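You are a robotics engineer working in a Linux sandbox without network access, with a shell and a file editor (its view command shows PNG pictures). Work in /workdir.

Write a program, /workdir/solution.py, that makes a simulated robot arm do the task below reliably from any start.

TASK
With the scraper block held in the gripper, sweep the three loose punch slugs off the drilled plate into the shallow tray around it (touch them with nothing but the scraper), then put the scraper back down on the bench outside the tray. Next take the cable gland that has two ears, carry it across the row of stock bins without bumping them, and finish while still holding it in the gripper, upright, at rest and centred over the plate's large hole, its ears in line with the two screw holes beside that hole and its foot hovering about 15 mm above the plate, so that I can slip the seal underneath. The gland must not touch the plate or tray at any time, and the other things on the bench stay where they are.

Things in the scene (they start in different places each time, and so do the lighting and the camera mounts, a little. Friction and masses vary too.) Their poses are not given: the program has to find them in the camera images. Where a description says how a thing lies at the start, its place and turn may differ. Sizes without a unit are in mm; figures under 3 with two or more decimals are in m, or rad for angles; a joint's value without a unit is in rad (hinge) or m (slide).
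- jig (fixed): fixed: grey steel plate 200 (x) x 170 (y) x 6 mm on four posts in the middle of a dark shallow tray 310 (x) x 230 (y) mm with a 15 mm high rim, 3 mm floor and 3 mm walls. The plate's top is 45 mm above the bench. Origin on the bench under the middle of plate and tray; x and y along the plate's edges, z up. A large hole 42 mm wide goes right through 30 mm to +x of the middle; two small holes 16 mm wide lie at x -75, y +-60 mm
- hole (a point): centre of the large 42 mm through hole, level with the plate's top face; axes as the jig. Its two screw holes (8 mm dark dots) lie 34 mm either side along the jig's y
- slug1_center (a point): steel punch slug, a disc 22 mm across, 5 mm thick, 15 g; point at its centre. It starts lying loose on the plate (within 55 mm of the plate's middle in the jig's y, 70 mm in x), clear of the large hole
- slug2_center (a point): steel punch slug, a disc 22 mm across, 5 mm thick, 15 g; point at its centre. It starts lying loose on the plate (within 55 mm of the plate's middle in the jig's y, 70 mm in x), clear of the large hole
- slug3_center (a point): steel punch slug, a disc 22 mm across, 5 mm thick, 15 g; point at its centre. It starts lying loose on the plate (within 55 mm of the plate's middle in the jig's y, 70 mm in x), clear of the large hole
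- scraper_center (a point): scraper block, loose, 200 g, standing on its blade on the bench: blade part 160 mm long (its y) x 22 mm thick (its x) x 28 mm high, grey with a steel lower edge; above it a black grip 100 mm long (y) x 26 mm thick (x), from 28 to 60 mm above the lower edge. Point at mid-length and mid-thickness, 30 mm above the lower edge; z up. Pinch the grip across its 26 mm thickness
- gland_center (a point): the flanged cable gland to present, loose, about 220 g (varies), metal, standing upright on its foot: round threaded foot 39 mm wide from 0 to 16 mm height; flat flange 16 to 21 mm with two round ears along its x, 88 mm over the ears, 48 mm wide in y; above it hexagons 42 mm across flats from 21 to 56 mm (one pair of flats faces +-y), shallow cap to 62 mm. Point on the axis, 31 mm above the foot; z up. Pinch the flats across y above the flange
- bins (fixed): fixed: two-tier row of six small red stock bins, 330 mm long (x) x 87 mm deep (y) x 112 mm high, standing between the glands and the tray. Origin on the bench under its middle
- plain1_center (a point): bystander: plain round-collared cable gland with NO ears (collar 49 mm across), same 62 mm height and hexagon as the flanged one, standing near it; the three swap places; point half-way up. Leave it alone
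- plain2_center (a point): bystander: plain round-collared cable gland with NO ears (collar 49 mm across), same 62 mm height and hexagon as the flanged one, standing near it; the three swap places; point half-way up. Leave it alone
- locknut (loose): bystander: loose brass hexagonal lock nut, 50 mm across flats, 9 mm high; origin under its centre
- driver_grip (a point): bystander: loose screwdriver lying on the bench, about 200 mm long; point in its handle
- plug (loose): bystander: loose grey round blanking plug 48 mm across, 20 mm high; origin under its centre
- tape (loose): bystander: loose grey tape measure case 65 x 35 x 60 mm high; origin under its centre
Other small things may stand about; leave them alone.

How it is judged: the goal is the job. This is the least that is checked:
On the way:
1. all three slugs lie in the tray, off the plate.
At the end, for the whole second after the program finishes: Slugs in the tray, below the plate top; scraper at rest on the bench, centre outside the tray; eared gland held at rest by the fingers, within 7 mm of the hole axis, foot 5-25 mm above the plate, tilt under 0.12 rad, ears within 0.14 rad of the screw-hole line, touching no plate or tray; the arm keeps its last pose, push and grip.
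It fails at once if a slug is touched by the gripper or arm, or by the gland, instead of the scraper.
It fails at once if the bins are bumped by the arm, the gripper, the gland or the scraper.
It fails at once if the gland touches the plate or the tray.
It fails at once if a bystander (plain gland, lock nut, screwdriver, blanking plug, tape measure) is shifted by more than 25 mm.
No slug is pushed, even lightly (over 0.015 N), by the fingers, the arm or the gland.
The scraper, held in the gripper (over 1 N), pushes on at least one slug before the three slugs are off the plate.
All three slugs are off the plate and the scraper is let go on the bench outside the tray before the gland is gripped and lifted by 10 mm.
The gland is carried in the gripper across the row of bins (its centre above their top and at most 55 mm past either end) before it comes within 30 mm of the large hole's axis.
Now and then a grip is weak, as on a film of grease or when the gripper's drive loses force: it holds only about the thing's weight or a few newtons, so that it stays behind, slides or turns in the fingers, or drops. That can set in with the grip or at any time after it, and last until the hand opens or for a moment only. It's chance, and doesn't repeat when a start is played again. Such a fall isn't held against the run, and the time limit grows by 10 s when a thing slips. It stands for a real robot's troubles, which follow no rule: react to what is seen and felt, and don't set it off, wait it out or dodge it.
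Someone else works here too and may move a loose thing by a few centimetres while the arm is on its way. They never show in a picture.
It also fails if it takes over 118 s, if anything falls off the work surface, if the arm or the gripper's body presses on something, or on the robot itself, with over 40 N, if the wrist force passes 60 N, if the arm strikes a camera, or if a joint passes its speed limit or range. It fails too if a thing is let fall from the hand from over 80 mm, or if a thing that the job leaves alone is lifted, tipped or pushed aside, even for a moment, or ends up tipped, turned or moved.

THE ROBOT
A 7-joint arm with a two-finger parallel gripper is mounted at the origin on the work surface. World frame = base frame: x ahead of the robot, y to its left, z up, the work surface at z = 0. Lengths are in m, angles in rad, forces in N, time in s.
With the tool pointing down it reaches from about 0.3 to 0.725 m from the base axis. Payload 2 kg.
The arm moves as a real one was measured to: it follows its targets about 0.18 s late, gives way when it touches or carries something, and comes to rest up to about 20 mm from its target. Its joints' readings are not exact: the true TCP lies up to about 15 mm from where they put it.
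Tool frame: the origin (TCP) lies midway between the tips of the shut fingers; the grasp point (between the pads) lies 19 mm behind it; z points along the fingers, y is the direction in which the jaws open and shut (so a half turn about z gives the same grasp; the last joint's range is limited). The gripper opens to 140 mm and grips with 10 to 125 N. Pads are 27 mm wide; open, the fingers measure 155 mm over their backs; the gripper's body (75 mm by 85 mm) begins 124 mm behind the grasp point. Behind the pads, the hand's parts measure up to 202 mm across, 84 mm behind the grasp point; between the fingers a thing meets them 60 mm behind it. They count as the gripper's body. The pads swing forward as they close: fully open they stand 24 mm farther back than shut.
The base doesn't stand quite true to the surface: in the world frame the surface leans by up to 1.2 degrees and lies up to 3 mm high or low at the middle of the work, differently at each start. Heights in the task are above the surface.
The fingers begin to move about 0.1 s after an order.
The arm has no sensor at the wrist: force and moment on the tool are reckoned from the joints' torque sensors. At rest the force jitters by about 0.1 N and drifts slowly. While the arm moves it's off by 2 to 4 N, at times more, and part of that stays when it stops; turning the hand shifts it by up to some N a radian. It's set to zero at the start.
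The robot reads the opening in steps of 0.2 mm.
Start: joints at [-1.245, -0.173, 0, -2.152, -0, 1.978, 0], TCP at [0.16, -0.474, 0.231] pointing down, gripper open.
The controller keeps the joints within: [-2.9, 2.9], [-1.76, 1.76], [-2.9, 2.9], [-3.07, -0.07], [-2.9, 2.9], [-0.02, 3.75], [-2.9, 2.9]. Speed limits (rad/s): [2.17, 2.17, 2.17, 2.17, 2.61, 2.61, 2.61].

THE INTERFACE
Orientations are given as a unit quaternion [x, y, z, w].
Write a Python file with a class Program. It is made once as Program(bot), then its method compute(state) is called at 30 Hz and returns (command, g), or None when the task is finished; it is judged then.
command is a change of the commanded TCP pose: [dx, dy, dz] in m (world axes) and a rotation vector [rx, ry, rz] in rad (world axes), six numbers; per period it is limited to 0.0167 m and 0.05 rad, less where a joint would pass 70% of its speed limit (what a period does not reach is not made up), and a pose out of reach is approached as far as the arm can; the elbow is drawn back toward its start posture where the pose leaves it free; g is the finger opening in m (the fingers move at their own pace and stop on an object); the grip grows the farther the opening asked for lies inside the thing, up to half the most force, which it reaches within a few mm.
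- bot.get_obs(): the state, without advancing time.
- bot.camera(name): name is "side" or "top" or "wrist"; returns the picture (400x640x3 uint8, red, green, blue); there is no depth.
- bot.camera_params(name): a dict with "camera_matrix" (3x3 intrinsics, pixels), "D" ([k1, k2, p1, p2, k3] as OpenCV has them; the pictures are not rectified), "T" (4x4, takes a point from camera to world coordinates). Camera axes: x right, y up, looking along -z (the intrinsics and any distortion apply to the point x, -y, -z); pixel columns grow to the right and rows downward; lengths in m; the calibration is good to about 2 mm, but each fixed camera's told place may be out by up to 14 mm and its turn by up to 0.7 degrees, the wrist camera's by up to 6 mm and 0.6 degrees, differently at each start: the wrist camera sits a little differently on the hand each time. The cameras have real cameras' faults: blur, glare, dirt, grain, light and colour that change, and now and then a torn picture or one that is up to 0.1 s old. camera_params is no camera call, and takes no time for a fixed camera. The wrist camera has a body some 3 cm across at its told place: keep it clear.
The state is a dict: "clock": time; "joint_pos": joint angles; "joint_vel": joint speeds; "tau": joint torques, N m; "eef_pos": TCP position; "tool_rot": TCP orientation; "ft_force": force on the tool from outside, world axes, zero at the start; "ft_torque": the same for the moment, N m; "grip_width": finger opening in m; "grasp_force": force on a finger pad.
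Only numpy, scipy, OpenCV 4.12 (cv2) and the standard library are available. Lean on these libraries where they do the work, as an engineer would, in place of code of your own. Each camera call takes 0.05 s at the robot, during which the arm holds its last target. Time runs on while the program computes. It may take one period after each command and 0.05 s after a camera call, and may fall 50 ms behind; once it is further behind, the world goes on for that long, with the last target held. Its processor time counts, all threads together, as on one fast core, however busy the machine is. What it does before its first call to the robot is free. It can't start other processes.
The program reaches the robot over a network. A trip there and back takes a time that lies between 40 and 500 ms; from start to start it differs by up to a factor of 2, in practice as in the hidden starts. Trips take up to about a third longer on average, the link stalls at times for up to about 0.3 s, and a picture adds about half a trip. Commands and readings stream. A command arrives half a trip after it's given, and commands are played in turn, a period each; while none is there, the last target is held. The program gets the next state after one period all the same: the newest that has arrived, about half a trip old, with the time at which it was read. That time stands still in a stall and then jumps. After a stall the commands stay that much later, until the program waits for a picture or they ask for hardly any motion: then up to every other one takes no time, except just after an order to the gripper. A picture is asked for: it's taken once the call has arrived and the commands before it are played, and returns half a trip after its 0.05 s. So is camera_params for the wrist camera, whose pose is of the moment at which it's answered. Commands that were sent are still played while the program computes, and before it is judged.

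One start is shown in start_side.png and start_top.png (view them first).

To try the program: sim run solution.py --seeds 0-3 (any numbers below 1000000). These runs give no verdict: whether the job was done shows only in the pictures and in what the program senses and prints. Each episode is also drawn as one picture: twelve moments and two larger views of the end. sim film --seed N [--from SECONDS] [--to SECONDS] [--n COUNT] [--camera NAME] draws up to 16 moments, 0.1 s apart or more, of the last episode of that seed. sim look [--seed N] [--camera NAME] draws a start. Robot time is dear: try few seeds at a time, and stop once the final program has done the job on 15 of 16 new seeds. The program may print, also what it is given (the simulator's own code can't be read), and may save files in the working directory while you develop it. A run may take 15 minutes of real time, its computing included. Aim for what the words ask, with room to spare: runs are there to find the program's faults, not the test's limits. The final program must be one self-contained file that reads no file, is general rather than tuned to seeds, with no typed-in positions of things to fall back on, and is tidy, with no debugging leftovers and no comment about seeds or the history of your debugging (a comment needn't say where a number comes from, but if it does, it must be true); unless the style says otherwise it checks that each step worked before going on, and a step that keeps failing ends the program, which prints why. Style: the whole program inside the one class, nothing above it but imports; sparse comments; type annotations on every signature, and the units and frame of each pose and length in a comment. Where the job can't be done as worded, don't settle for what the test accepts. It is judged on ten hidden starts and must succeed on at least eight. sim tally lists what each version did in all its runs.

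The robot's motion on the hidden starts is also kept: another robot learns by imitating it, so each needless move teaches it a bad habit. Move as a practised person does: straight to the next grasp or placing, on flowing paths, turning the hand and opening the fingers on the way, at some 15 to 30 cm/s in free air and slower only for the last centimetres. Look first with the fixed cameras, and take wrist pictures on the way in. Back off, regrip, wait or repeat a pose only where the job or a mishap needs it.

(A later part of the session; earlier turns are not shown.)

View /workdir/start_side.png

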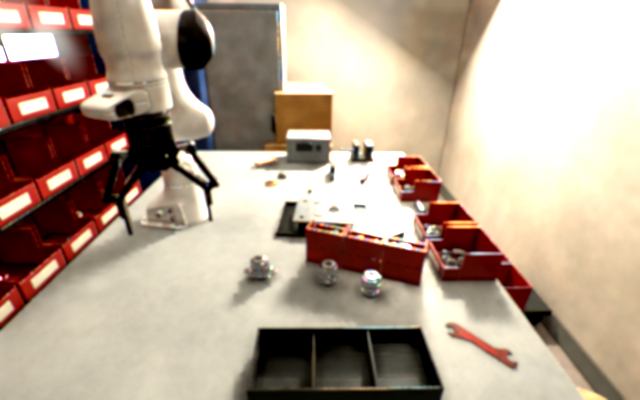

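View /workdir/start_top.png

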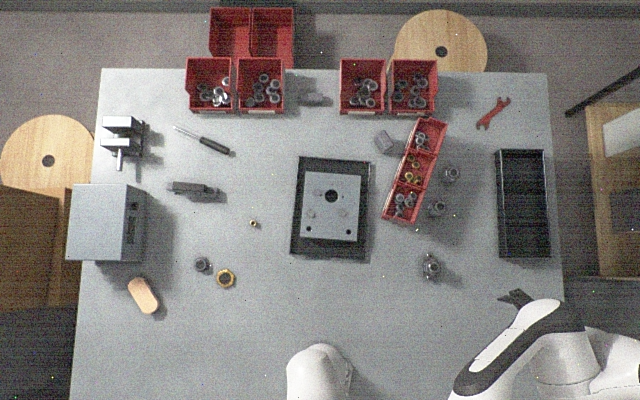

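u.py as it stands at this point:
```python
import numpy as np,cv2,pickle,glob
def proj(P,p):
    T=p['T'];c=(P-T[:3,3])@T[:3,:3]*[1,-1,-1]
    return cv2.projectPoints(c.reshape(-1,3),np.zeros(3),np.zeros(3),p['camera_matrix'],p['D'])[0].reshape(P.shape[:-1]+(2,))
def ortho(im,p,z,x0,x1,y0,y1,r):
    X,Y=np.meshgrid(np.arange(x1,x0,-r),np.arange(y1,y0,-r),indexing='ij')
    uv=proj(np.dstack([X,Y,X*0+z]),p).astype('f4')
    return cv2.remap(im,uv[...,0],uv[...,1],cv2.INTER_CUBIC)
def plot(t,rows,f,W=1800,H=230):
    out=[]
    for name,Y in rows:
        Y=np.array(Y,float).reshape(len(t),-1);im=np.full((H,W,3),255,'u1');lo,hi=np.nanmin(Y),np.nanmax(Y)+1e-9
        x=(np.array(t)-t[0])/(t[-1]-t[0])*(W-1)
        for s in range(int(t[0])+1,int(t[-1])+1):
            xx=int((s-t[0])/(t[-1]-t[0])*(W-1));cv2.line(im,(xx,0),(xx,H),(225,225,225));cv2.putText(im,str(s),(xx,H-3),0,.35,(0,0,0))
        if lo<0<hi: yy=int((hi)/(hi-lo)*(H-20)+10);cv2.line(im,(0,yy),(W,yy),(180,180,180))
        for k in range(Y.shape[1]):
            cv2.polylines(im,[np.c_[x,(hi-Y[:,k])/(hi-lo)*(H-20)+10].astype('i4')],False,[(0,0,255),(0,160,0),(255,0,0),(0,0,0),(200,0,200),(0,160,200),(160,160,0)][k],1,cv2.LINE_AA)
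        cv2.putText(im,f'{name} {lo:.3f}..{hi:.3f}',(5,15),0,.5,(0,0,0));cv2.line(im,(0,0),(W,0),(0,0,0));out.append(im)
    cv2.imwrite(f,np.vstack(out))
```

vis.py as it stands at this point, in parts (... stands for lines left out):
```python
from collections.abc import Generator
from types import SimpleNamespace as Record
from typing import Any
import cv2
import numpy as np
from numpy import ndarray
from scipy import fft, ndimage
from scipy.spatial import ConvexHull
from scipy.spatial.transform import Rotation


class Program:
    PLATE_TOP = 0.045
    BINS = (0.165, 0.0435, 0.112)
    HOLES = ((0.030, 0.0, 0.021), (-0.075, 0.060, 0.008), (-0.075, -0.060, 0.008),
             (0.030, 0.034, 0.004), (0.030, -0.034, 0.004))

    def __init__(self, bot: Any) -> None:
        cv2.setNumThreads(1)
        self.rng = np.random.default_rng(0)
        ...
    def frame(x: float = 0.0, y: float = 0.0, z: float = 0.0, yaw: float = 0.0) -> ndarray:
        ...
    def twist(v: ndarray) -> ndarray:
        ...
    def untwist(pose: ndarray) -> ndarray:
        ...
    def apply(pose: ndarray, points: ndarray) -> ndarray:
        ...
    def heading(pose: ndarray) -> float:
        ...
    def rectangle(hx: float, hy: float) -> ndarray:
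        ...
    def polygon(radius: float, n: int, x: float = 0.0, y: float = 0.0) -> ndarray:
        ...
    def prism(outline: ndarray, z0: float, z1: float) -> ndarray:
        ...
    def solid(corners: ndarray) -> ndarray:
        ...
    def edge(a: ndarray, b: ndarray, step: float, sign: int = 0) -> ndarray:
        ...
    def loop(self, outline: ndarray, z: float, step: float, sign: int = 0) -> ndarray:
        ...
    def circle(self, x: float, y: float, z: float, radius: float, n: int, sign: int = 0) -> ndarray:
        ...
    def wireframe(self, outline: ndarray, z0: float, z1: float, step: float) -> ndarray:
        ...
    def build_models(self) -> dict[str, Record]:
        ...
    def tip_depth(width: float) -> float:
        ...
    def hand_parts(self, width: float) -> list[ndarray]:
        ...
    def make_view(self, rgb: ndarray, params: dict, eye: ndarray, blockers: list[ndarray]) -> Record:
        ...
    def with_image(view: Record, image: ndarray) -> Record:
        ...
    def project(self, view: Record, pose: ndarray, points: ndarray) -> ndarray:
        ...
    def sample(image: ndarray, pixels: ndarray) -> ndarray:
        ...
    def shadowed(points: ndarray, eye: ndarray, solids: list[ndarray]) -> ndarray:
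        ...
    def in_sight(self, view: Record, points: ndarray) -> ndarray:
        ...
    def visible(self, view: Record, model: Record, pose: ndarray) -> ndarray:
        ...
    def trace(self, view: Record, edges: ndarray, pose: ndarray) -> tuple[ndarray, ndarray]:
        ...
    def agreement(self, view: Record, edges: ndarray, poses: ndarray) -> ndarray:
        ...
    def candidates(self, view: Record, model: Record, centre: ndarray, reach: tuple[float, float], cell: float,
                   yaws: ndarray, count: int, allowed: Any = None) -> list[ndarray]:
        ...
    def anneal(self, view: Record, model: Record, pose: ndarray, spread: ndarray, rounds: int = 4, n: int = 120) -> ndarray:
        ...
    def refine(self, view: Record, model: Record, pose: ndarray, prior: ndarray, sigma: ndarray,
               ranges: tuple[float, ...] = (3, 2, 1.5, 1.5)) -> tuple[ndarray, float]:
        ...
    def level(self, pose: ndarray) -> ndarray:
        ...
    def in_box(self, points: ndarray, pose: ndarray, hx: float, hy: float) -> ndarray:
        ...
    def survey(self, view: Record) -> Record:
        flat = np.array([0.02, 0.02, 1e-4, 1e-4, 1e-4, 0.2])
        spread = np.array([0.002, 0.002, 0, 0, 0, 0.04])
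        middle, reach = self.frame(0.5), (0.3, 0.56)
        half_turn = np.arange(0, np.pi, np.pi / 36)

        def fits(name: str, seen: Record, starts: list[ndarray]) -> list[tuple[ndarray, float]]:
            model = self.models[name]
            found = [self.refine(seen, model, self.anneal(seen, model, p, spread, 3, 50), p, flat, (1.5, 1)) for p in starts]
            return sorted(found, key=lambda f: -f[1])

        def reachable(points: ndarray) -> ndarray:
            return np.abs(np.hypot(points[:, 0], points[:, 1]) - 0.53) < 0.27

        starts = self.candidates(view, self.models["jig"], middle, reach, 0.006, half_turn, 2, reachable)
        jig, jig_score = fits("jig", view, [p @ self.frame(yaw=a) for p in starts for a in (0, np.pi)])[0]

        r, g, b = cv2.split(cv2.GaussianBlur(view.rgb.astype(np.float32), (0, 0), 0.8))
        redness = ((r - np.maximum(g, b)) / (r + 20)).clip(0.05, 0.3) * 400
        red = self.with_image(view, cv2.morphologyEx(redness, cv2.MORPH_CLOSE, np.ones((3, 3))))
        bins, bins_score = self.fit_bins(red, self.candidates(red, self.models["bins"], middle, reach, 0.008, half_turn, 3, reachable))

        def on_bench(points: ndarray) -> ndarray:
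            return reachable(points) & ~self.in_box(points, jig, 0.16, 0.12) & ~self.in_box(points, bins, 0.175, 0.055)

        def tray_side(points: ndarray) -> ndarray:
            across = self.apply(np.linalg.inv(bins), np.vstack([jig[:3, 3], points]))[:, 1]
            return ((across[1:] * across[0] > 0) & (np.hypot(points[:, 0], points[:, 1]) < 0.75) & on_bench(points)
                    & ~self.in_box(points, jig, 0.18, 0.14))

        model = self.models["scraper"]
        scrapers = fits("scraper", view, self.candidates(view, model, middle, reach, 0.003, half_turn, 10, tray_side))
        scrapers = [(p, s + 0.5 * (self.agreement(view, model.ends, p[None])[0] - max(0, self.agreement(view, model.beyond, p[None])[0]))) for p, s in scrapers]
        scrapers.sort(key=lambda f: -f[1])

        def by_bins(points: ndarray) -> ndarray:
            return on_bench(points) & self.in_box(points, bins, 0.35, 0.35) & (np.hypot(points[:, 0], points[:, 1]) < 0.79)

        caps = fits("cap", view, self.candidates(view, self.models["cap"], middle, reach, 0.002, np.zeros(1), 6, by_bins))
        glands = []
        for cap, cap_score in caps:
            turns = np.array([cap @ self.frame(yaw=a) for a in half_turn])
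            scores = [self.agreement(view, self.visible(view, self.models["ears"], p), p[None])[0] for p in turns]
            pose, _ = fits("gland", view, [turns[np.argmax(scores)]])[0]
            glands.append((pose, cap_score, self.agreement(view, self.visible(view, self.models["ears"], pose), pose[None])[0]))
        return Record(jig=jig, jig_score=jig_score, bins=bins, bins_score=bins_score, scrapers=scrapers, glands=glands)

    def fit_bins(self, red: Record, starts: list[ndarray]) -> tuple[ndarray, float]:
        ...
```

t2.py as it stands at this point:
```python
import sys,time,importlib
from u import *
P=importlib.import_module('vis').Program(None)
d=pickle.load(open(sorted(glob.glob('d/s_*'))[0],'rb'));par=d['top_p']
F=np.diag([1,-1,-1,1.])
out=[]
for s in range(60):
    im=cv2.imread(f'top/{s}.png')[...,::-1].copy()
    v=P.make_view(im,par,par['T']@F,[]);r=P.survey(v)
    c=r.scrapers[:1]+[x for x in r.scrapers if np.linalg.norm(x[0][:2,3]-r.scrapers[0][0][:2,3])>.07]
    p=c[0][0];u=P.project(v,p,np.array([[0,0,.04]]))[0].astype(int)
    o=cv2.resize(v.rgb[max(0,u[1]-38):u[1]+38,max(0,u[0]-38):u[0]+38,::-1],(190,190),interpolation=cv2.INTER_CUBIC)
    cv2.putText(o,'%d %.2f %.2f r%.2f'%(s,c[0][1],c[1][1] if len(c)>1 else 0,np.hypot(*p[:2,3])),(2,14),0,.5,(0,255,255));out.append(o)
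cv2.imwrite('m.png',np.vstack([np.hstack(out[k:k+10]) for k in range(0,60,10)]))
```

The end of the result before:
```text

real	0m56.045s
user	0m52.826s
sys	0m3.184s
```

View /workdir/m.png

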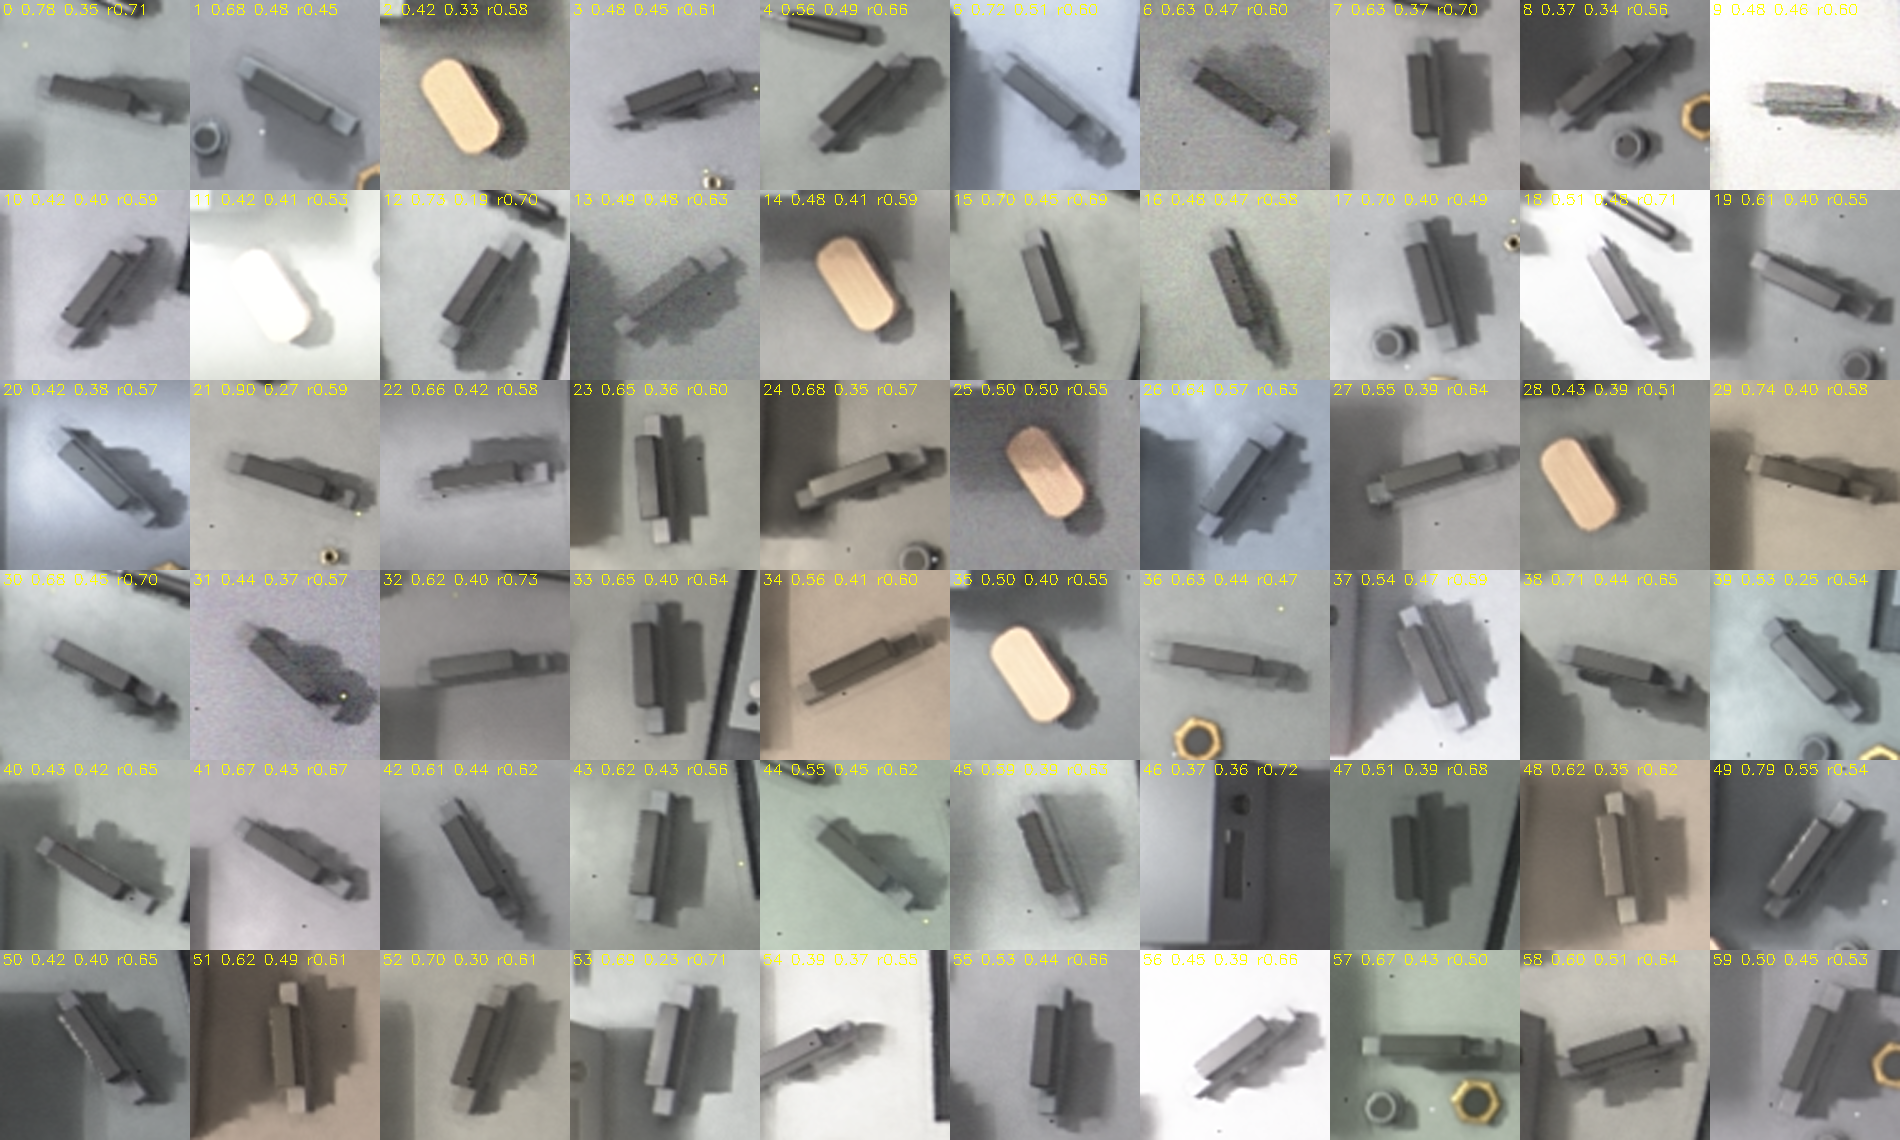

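```bash
cd /workdir; for s in $(seq 60 119); do p=$(sim look --seed $s --camera top | awk '{print $2}'); mv $p top/$s.png; done
python3 - <<'E'
s=open('vis.py').read()
s=s.replace("middle, reach = self.frame(0.5), (0.3, 0.56)","middle, reach = self.frame(0.51), (0.27, 0.50)")
s=s.replace("        scrapers.sort(","""        tint = view.rgb / (view.rgb.sum(2, keepdims=True, dtype=np.float32) + 30)
        tint = cv2.blur(tint[..., 0] - tint[..., 2], (5, 5))
        tint = np.abs(tint - np.median(tint))
        scrapers = [(p, s - 5 * self.sample(tint, self.project(view, p[None], model.edges[:, :3])).mean()) for p, s in scrapers]
        scrapers.sort(""")
s=s.replace("BINS = (0.165,","BINS = (0.160,")
open('vis.py','w').write(s)
s=open('t2.py').read()
s=s.replace("range(60)","range(120)").replace("range(0,60,10)","range(0,120,15)").replace("k+10","k+15").replace("(190,190)","(130,130)").replace("0,.5,(","0,.38,(").replace("out=[]","out=[];RS=[]").replace("    p=c[0][0]","    RS.append(r);p=c[0][0]")
s+="pickle.dump(RS,open('d/surveys.pkl','wb'))"
open('t2.py','w').write(s)
E
OMP_NUM_THREADS=1 python3 t2.py
python3 -c "
from u import *
import vis
P=vis.Program(None)
RS=pickle.load(open('d/surveys.pkl','rb'))
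np.set_printoptions(precision=3,suppress=True,linewidth=200)
def st(n,a):a=np.array(a);print(n,np.percentile(a,[0,2,10,50,90,98,100],axis=0).T)
st('scr',[r.scrapers[0][0][:2,3] for r in RS]);st('jig',[np.r_[r.jig[:2,3],P.heading(r.jig),r.jig_score,r.bins_score] for r in RS])
G=[]
for s,r in enumerate(RS):
    gs=sorted(r.glands,key=lambda g:-g[2]-min(g[1],.3));g=gs[0][0];l=(np.linalg.inv(r.bins)@g)[:2,3];j=(np.linalg.inv(r.bins)@r.jig)[1,3]
    d=np.linalg.norm((np.abs(l)-[.165,.0435]).clip(0));o=min([np.linalg.norm(x[0][:2,3]-g[:2,3]) for x in gs[1:] if x[1]>.25]+[1])
    G.append([*g[:2,3],np.hypot(*g[:2,3]),abs(l[0]),-l[1]*np.sign(j),d,o,gs[0][2],gs[0][1],gs[0][2]+min(gs[0][1],.3)-gs[1][2]-min(gs[1][1],.3)])
    if d<.055 or G[-1][4]<.04 or G[-1][-1]<.1 or o<.075:print(s,np.array(G[-1]))
st('gl',G)
"
```

View /workdir/m.png

```text
scr [[0.346 0.372 0.405 0.5   0.596 0.637 0.657]
 [0.22  0.226 0.276 0.374 0.43  0.455 0.486]]
jig [[ 0.447  0.458  0.481  0.546  0.597  0.614  0.635]
 [-0.078 -0.065 -0.031  0.077  0.165  0.191  0.213]
 [-0.304 -0.294 -0.258 -0.039  0.205  0.263  0.277]
 [ 0.804  0.842  0.887  0.924  0.94   0.947  0.953]
 [ 0.341  0.669  0.787  0.862  0.893  0.915  0.939]]
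4 [ 0.569 -0.363  0.675  0.184  0.091  0.051  0.11   0.307  0.513  0.198]
17 [ 0.392 -0.338  0.518  0.087  0.15   0.107  0.121  0.296  0.43   0.047]
19 [ 0.596 -0.339  0.686  0.224 -0.009  0.059  0.145  0.231  0.475  0.07 ]
21 [ 0.666 -0.218  0.701  0.089 -0.12   0.077  0.234  0.164  0.428  0.032]
26 [ 0.518 -0.246  0.574  0.096 -0.108  0.065  0.208  0.284  0.456  0.147]
28 [ 0.465 -0.488  0.674  0.024  0.206  0.163  0.069  0.361  0.566  0.165]
29 [ 0.615 -0.39   0.728  0.146  0.118  0.074  0.19   0.196  0.671  0.056]
32 [ 0.415 -0.474  0.63   0.162  0.255  0.212  0.122  0.176  0.328  0.052]
33 [ 0.395 -0.42   0.576  0.003  0.22   0.176  0.105  0.237  0.535  0.068]
38 [ 0.385 -0.286  0.48   0.218  0.056  0.055  0.138  0.47   0.463  0.387]
39 [ 0.625 -0.305  0.695  0.059  0.219  0.176  0.097  0.215  0.347  0.076]
48 [ 0.426 -0.389  0.577  0.124  0.122  0.078  0.166  0.116  0.592  0.046]
51 [ 0.38  -0.405  0.556  0.15   0.154  0.111  0.105  0.158  0.541  0.059]
59 [ 0.304 -0.357  0.469  0.22   0.198  0.164  0.206  0.205  0.379  0.042]
64 [ 0.526 -0.413  0.668  0.003  0.257  0.214  0.095  0.229  0.507  0.088]
69 [ 0.436 -0.343  0.555  0.056  0.141  0.098  0.161  0.07   0.405  0.003]
73 [ 0.508 -0.442  0.673  0.132  0.31   0.267  0.115  0.165  0.495  0.008]
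76 [ 0.536 -0.337  0.633  0.144  0.11   0.067  0.074  0.197  0.443  0.107]
78 [ 0.503 -0.419  0.654  0.055  0.196  0.153  0.093  0.209  0.433  0.008]
82 [ 0.498 -0.337  0.601  0.088  0.098  0.054  0.095  0.592  0.55   0.457]
83 [ 0.586 -0.445  0.736  0.189  0.233  0.191  0.103  0.185  0.412  0.016]
89 [ 0.528 -0.415  0.671  0.092  0.295  0.251  0.09   0.225  0.494  0.005]
96 [ 0.407 -0.403  0.573  0.124  0.122  0.078  0.19   0.292  0.561  0.094]
97 [ 0.518 -0.358  0.63   0.038  0.094  0.05   0.124  0.351  0.541  0.185]
99 [ 0.403 -0.428  0.588  0.207  0.13   0.097  0.14   0.201  0.489  0.025]
104 [ 0.541 -0.376  0.659  0.023  0.192  0.148  0.067  0.224  0.453  0.083]
105 [ 0.356 -0.302  0.467  0.205  0.118  0.084  0.148  0.343  0.553  0.094]
115 [ 0.565 -0.44   0.716  0.012  0.284  0.24   0.079  0.141  0.393  0.006]
118 [ 0.616 -0.392  0.73   0.014  0.098  0.054  0.125  0.328  0.529  0.149]
gl [[ 0.304  0.335  0.38   0.492  0.587  0.627  0.666]
 [-0.494 -0.474 -0.461 -0.386 -0.286 -0.245 -0.218]
 [ 0.448  0.468  0.507  0.629  0.701  0.729  0.736]
 [ 0.003  0.003  0.012  0.085  0.183  0.222  0.226]
 [-0.12   0.016  0.106  0.142  0.252  0.308  0.329]
 [ 0.05   0.054  0.065  0.098  0.208  0.266  0.285]
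 [ 0.067  0.076  0.085  0.107  0.178  0.226  0.236]
 [ 0.07   0.148  0.208  0.36   0.537  0.604  0.661]
 [ 0.288  0.335  0.418  0.517  0.661  0.781  0.862]
 [ 0.003  0.007  0.056  0.212  0.397  0.487  0.557]]
```

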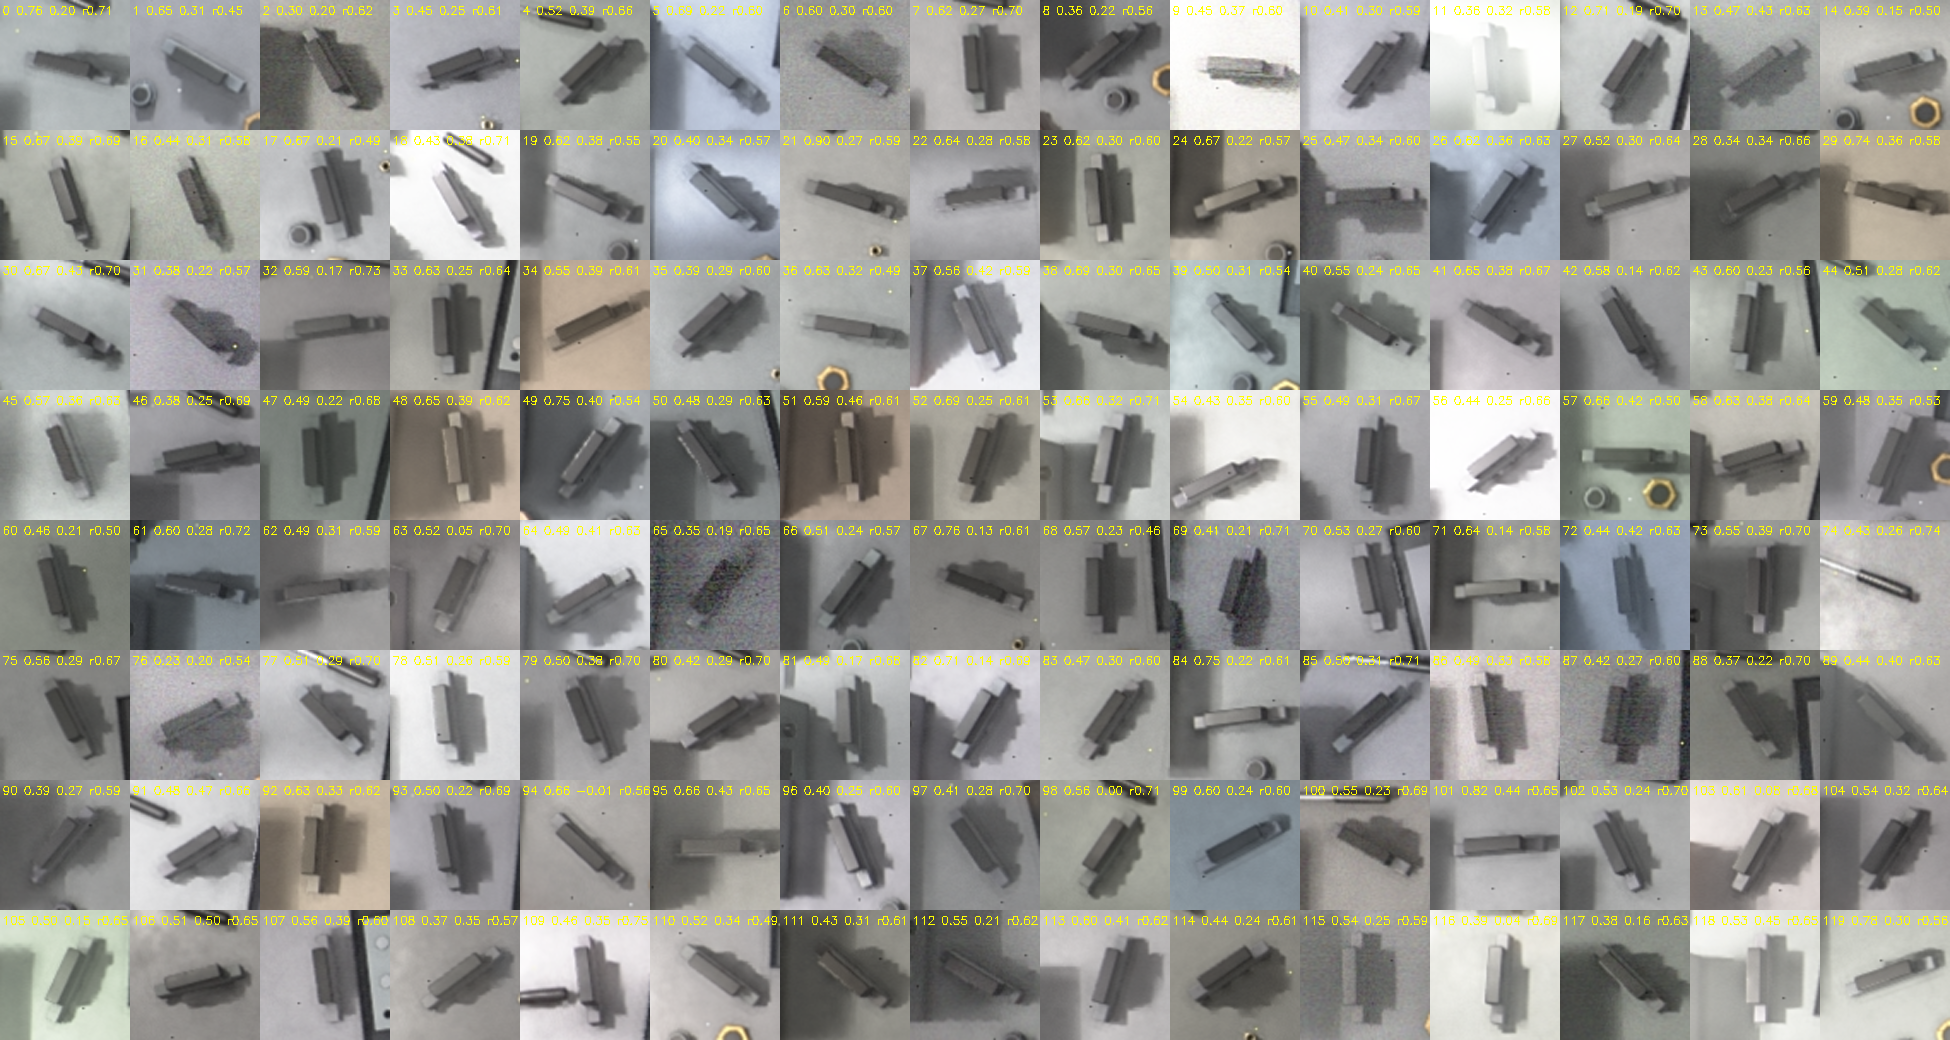

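```bash
cd /workdir; cat > t3.py <<'E'
from u import *
import vis
from scipy.spatial.transform import Rotation as R
from types import SimpleNamespace as Rec
np.set_printoptions(precision=4,suppress=True,linewidth=200)
P=vis.Program(None);F=np.diag([1,-1,-1,1.])
L,PI=pickle.load(open('d/p1.pkl','rb'))
def tool(o):
    T=np.eye(4);T[:3,:3]=R.from_quat(o['tool_rot']).as_matrix();T[:3,3]=o['eef_pos'];return T
HE=np.linalg.inv(tool(PI[0][2]))@PI[0][1]['T']@F;print(HE)
def pads(w):
    t=P.tip_depth(w);E=[]
    for s in (-1,1):
        y=s*w/2;yb=s*(w/2+.0075)
        for a,b in (((-.0135,y,t),(.0135,y,t)),((-.0135,y,t),(-.0135,yb,t)),((-.0135,yb,t),(-.0135,yb,t-.04)),((.0135,y,t),(.0135,y,t-.04))):
            E.append(P.edge(np.array(a),np.array(b),.0015))
    return Rec(edges=np.vstack(E),solids=[])
def draw(im,v,m,pose,c,k=3):
    for u in P.project(v,pose,P.visible(v,m,pose)[:,:3]): cv2.circle(im,tuple(((u+.5)*k).astype(int)),1,c,-1)
out=[]
for i in (0,4,8):
    im,par,o=PI[i];v=P.make_view(im,par,HE,[]);m=pads(o['grip_width'])
    p=P.anneal(v,m,np.eye(4),np.array([.004,.004,.003,0,0,0]),6,200)
    p,s=P.refine(v,m,p,np.eye(4),np.array([.005,.005,.005,.006,.006,.006]));print(o['grip_width'],P.untwist(p),s)
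    o=cv2.resize(v.rgb[...,::-1],None,fx=3,fy=3,interpolation=cv2.INTER_CUBIC);draw(o,v,m,p,(0,255,0))
    for part in P.hand_parts(PI[i][2]['grip_width']): cv2.polylines(o,[cv2.convexHull((P.project(v,p,part)*3).astype('i4'))],True,(0,0,255))
    out.append(o[600:1200])
cv2.imwrite('m.png',np.vstack(out))
out=[]
for i,name,c in ((1,'gland',(.33,-.33,0,.6)),(2,'gland',(.33,-.33,0,.6)),(3,'gland',(.33,-.33,0,.6)),(4,'jig',(.57,.05,0,.24)),(5,'jig',(.57,.05,0,.24)),(6,'scraper',(.33,.295,0,1.06-1.57)),(7,'scraper',(.33,.295,0,1.06-1.57)),(8,'scraper',(.33,.295,0,1.06-1.57))):
    im,par,o=PI[i];T=tool(o);v=P.make_view(im,par,T@HE@np.eye(4),[P.solid(P.apply(T@p,x)) for x in P.hand_parts(o['grip_width'])]);m=P.models[name]
    q=P.candidates(v,m,P.frame(*c),(.06,.06),.004 if name=='jig' else .002,np.arange(-.2,.21,.05),1)[0]
    q=P.anneal(v,m,q,np.array([.002,.002,.008,0,0,.08 if name=='gland' else .02]),5,200);q,s=P.refine(v,m,q,q,np.array([.02,.02,.02,.015,.015,.1]));print(name,P.untwist(q),s)
    o=cv2.resize(v.rgb[...,::-1],None,fx=3,fy=3,interpolation=cv2.INTER_CUBIC);draw(o,v,m,q,(0,255,0))
    u=(P.project(v,q,np.array([[0,0,.03]]))[0]*3).astype(int);out.append(o[u[1]-320:u[1]+320,u[0]-250:u[0]+250])
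cv2.imwrite('m2.png',np.vstack([np.hstack(out[:4]),np.hstack(out[4:])]))
E
python3 t3.py
```

View /workdir/m.png

View /workdir/m2.png

```text
[[-0.0003  0.974   0.2263 -0.0745]
 [-1.     -0.0005  0.0007  0.0086]
 [ 0.0008 -0.2263  0.974  -0.2251]
 [ 0.      0.      0.      1.    ]]
0.139957 [ 0.0042  0.0042 -0.004   0.0018 -0.0009  0.0006] 0.7523282852123689
0.070065 [ 0.0048  0.0036 -0.0012  0.0001 -0.0014  0.0018] 0.5735843606736385
0.070065 [ 0.0047  0.0038 -0.0031  0.0001 -0.0011  0.0031] 0.730629238476818
gland [ 0.3443 -0.3666  0.0124 -0.0131  0.0061  0.5658] 0.6819861679842192
gland [ 0.3453 -0.3648  0.0121 -0.0148  0.0074  0.5632] 0.7095462999999114
gland [ 0.3457 -0.364   0.0121 -0.0159  0.0073  0.5658] 0.6594034995947554
jig [ 0.5993  0.0309  0.0094 -0.0065 -0.0011  0.2408] 0.916391690928627
jig [ 0.5984  0.0331  0.0083 -0.0073 -0.0016  0.2429] 0.9121940149226904
scraper [ 0.3611  0.2914  0.0008 -0.0055 -0.0121 -0.5385] 0.5003216905933384
scraper [ 0.3608  0.2924  0.0013 -0.0064 -0.0019 -0.5387] 0.5272886468006376
scraper [ 0.3606  0.293   0.0015 -0.009  -0.0109 -0.5357] 0.5739697913519342
```

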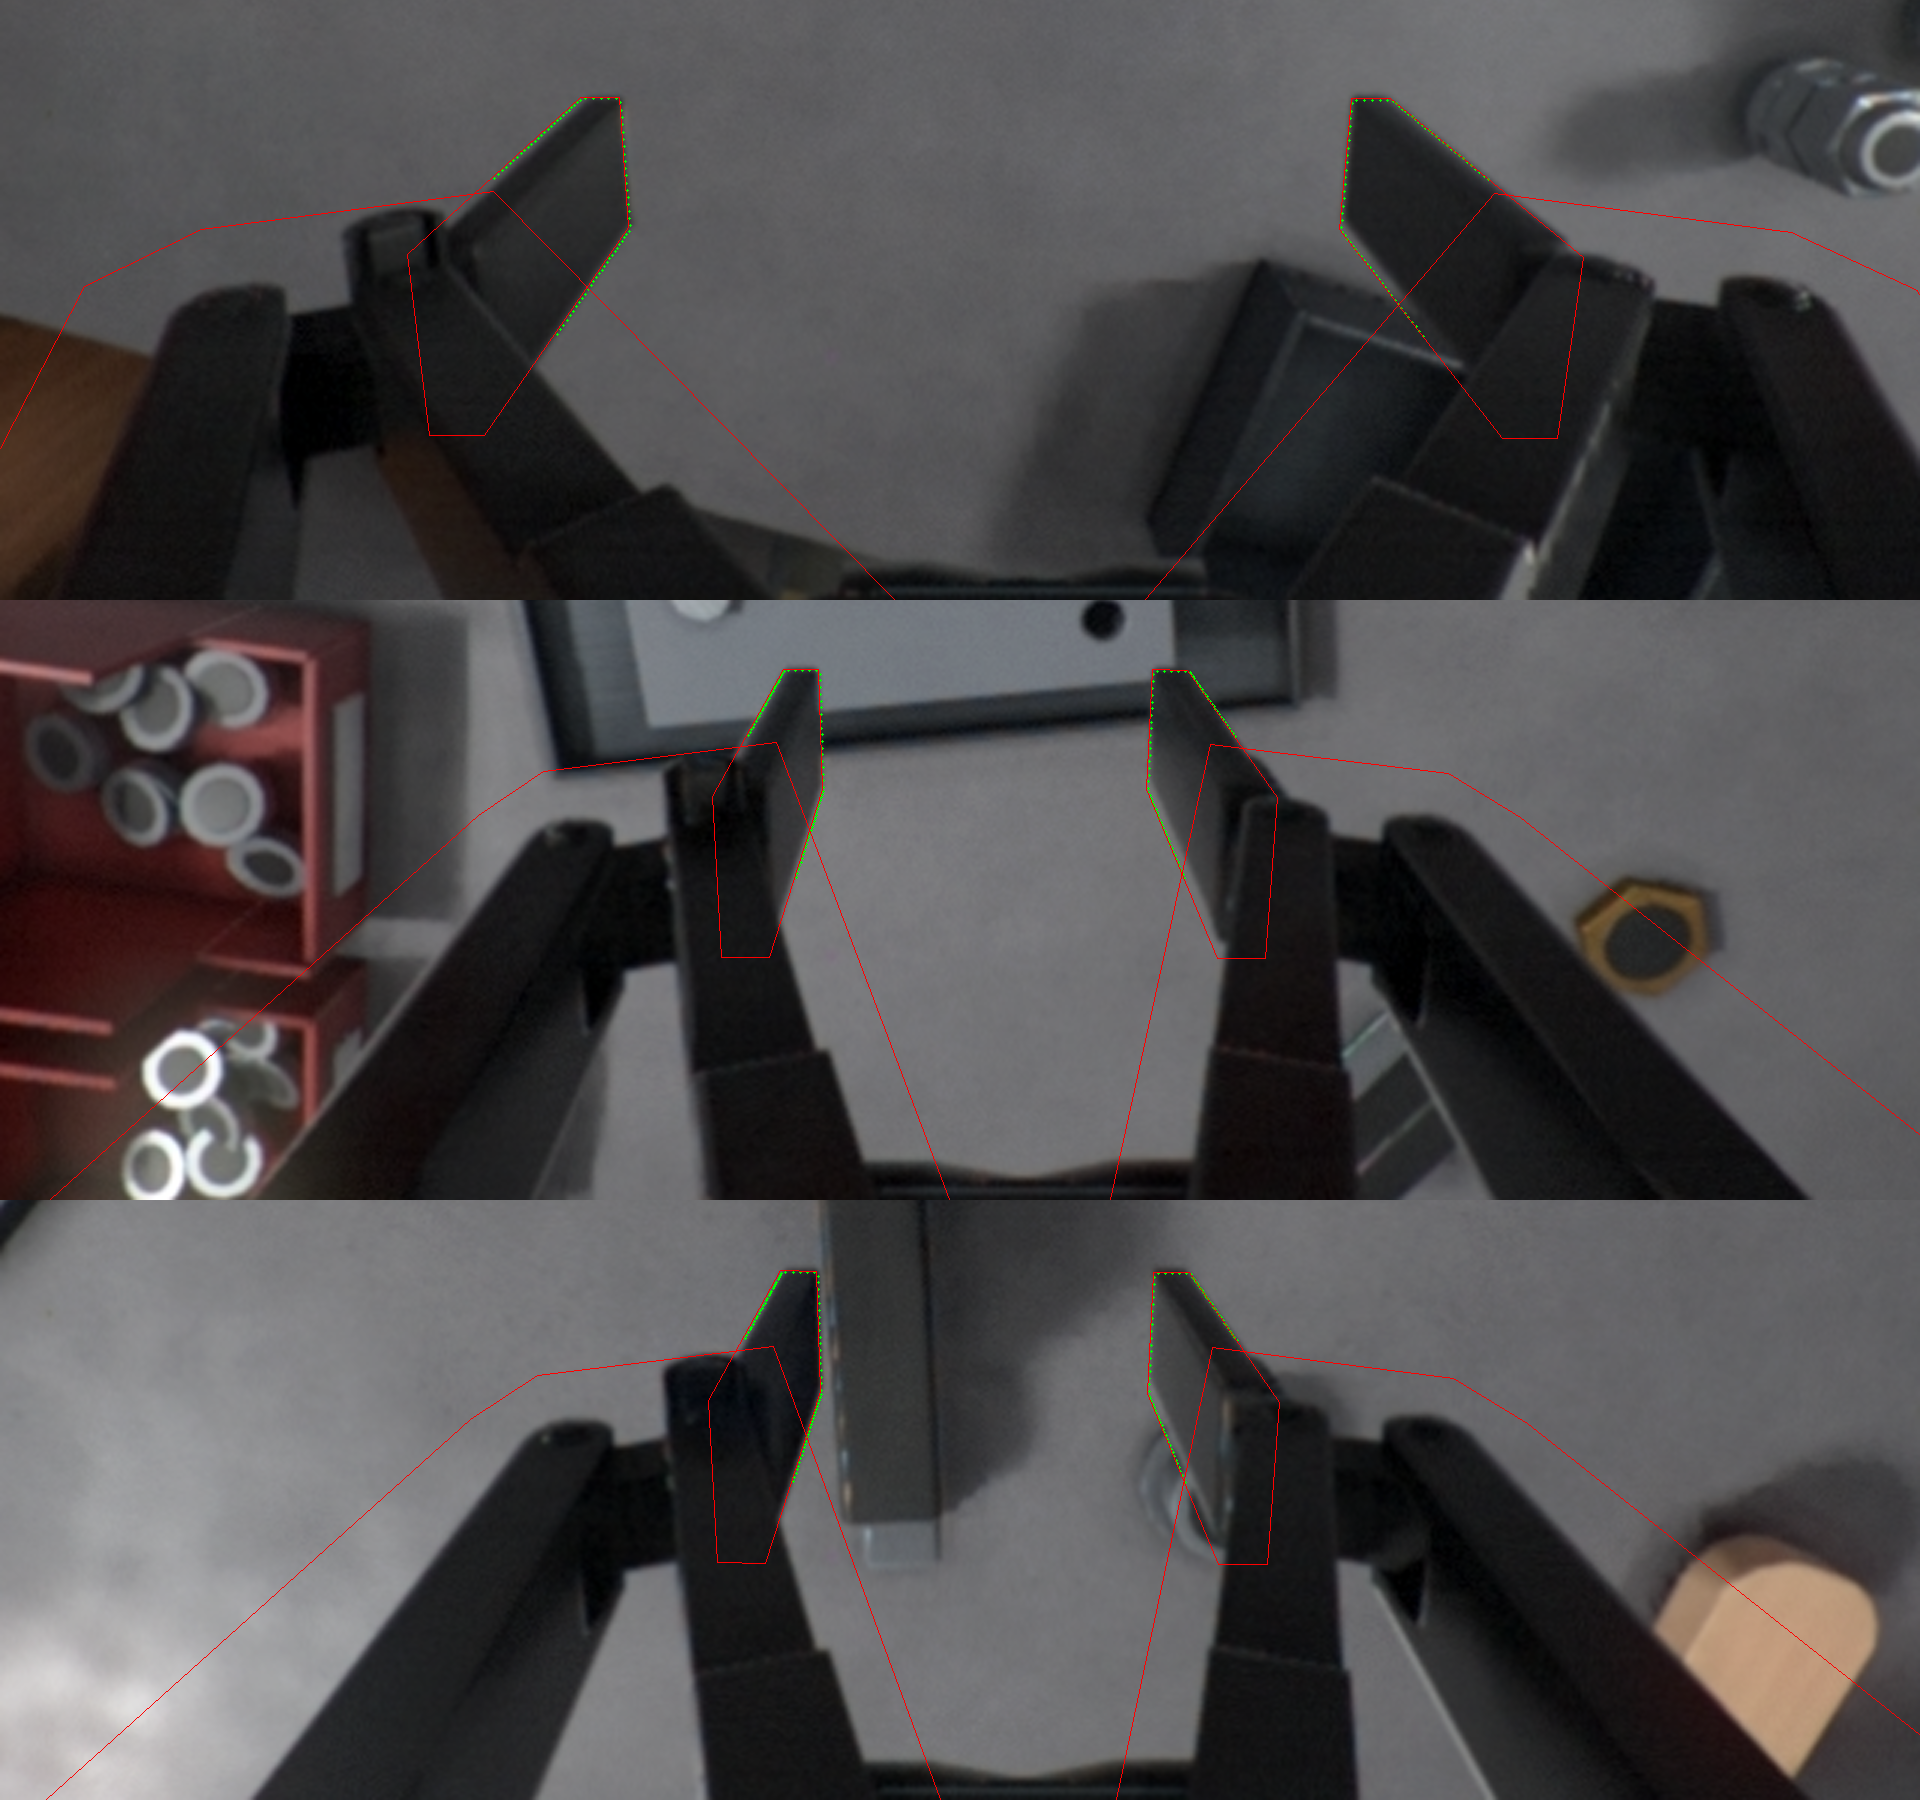

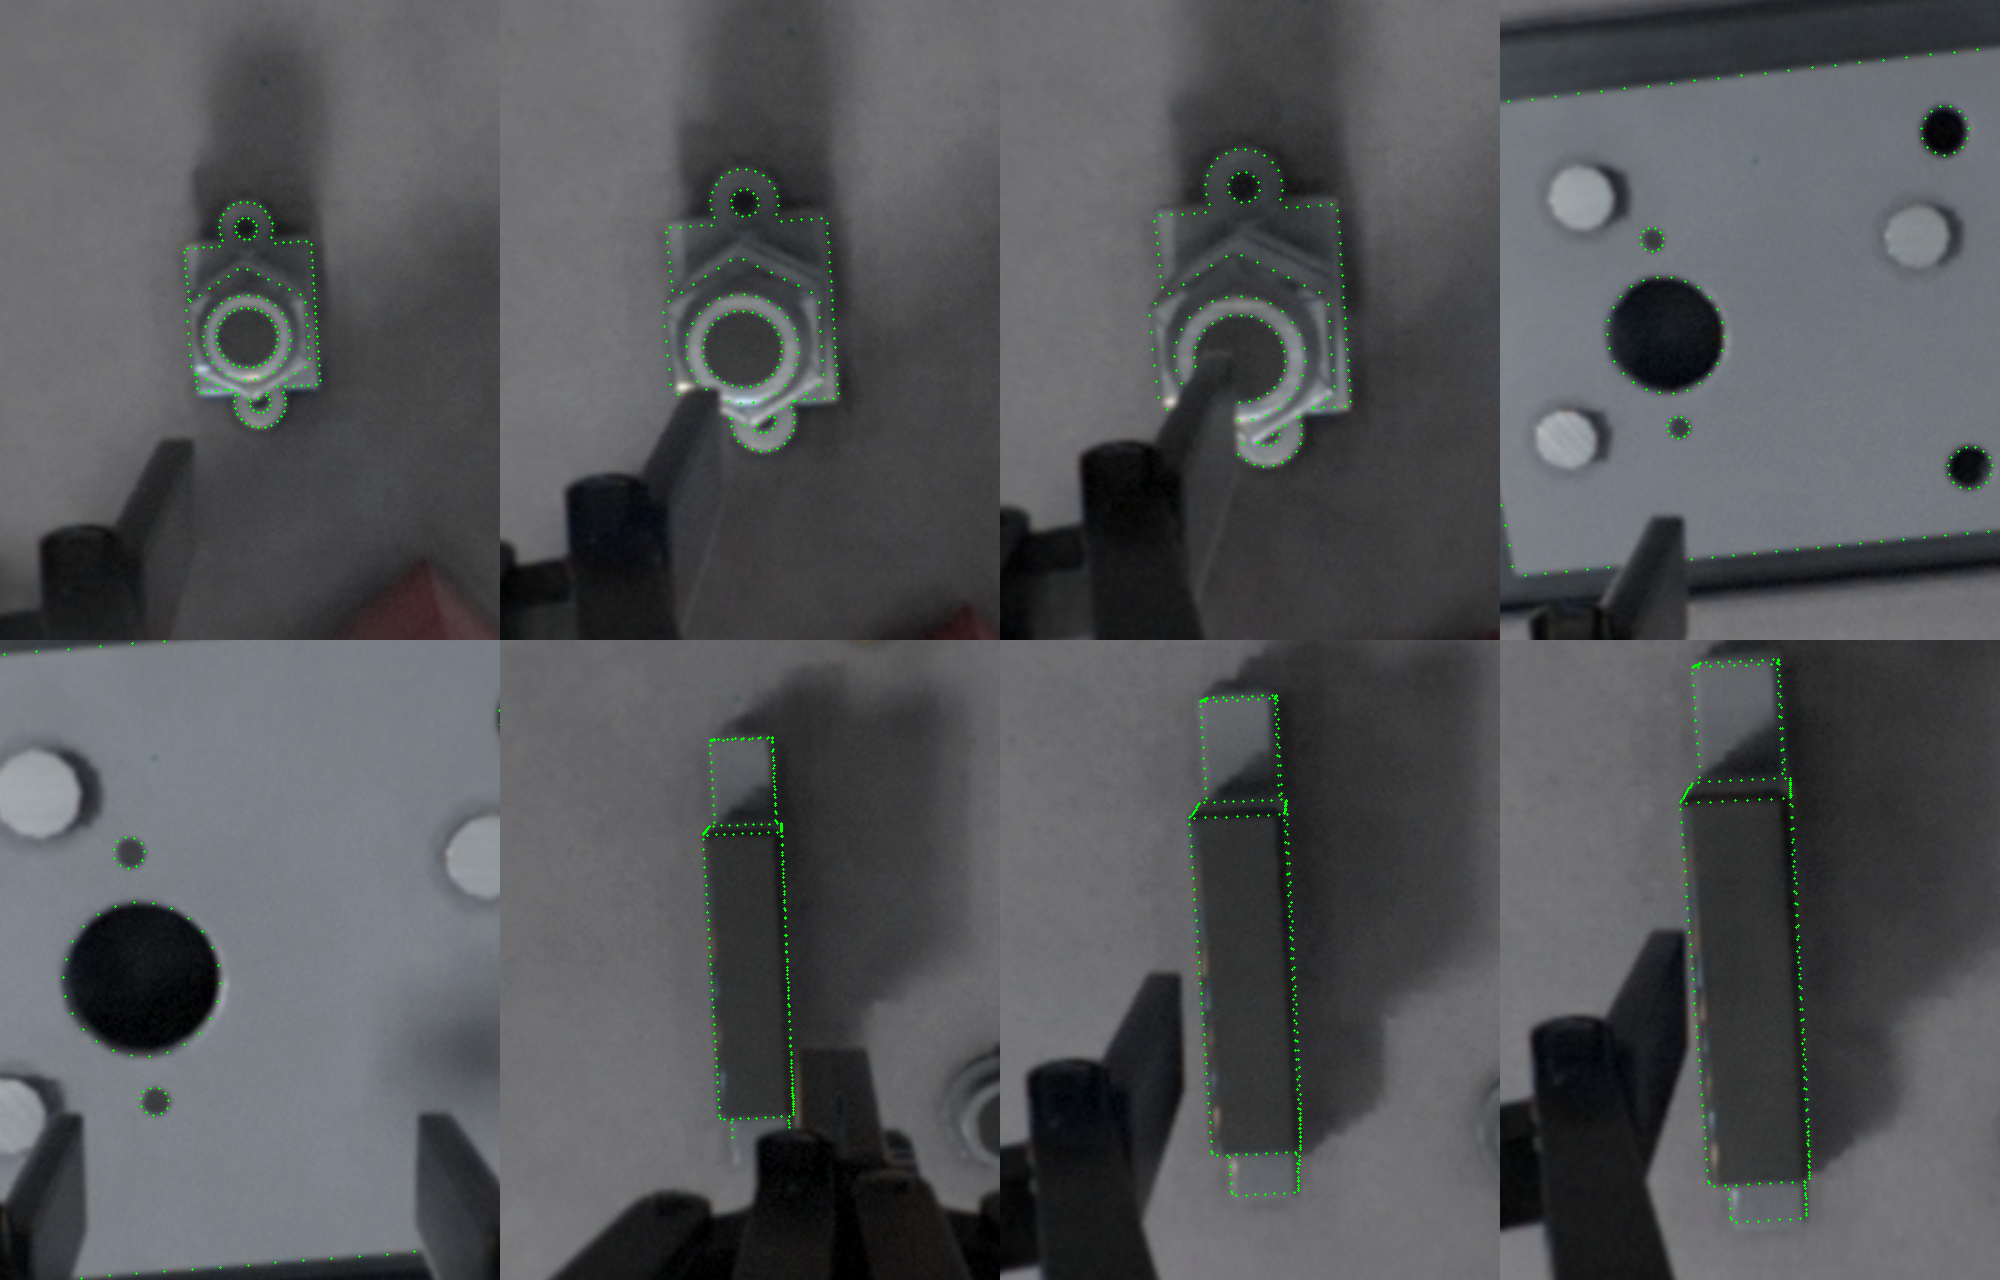

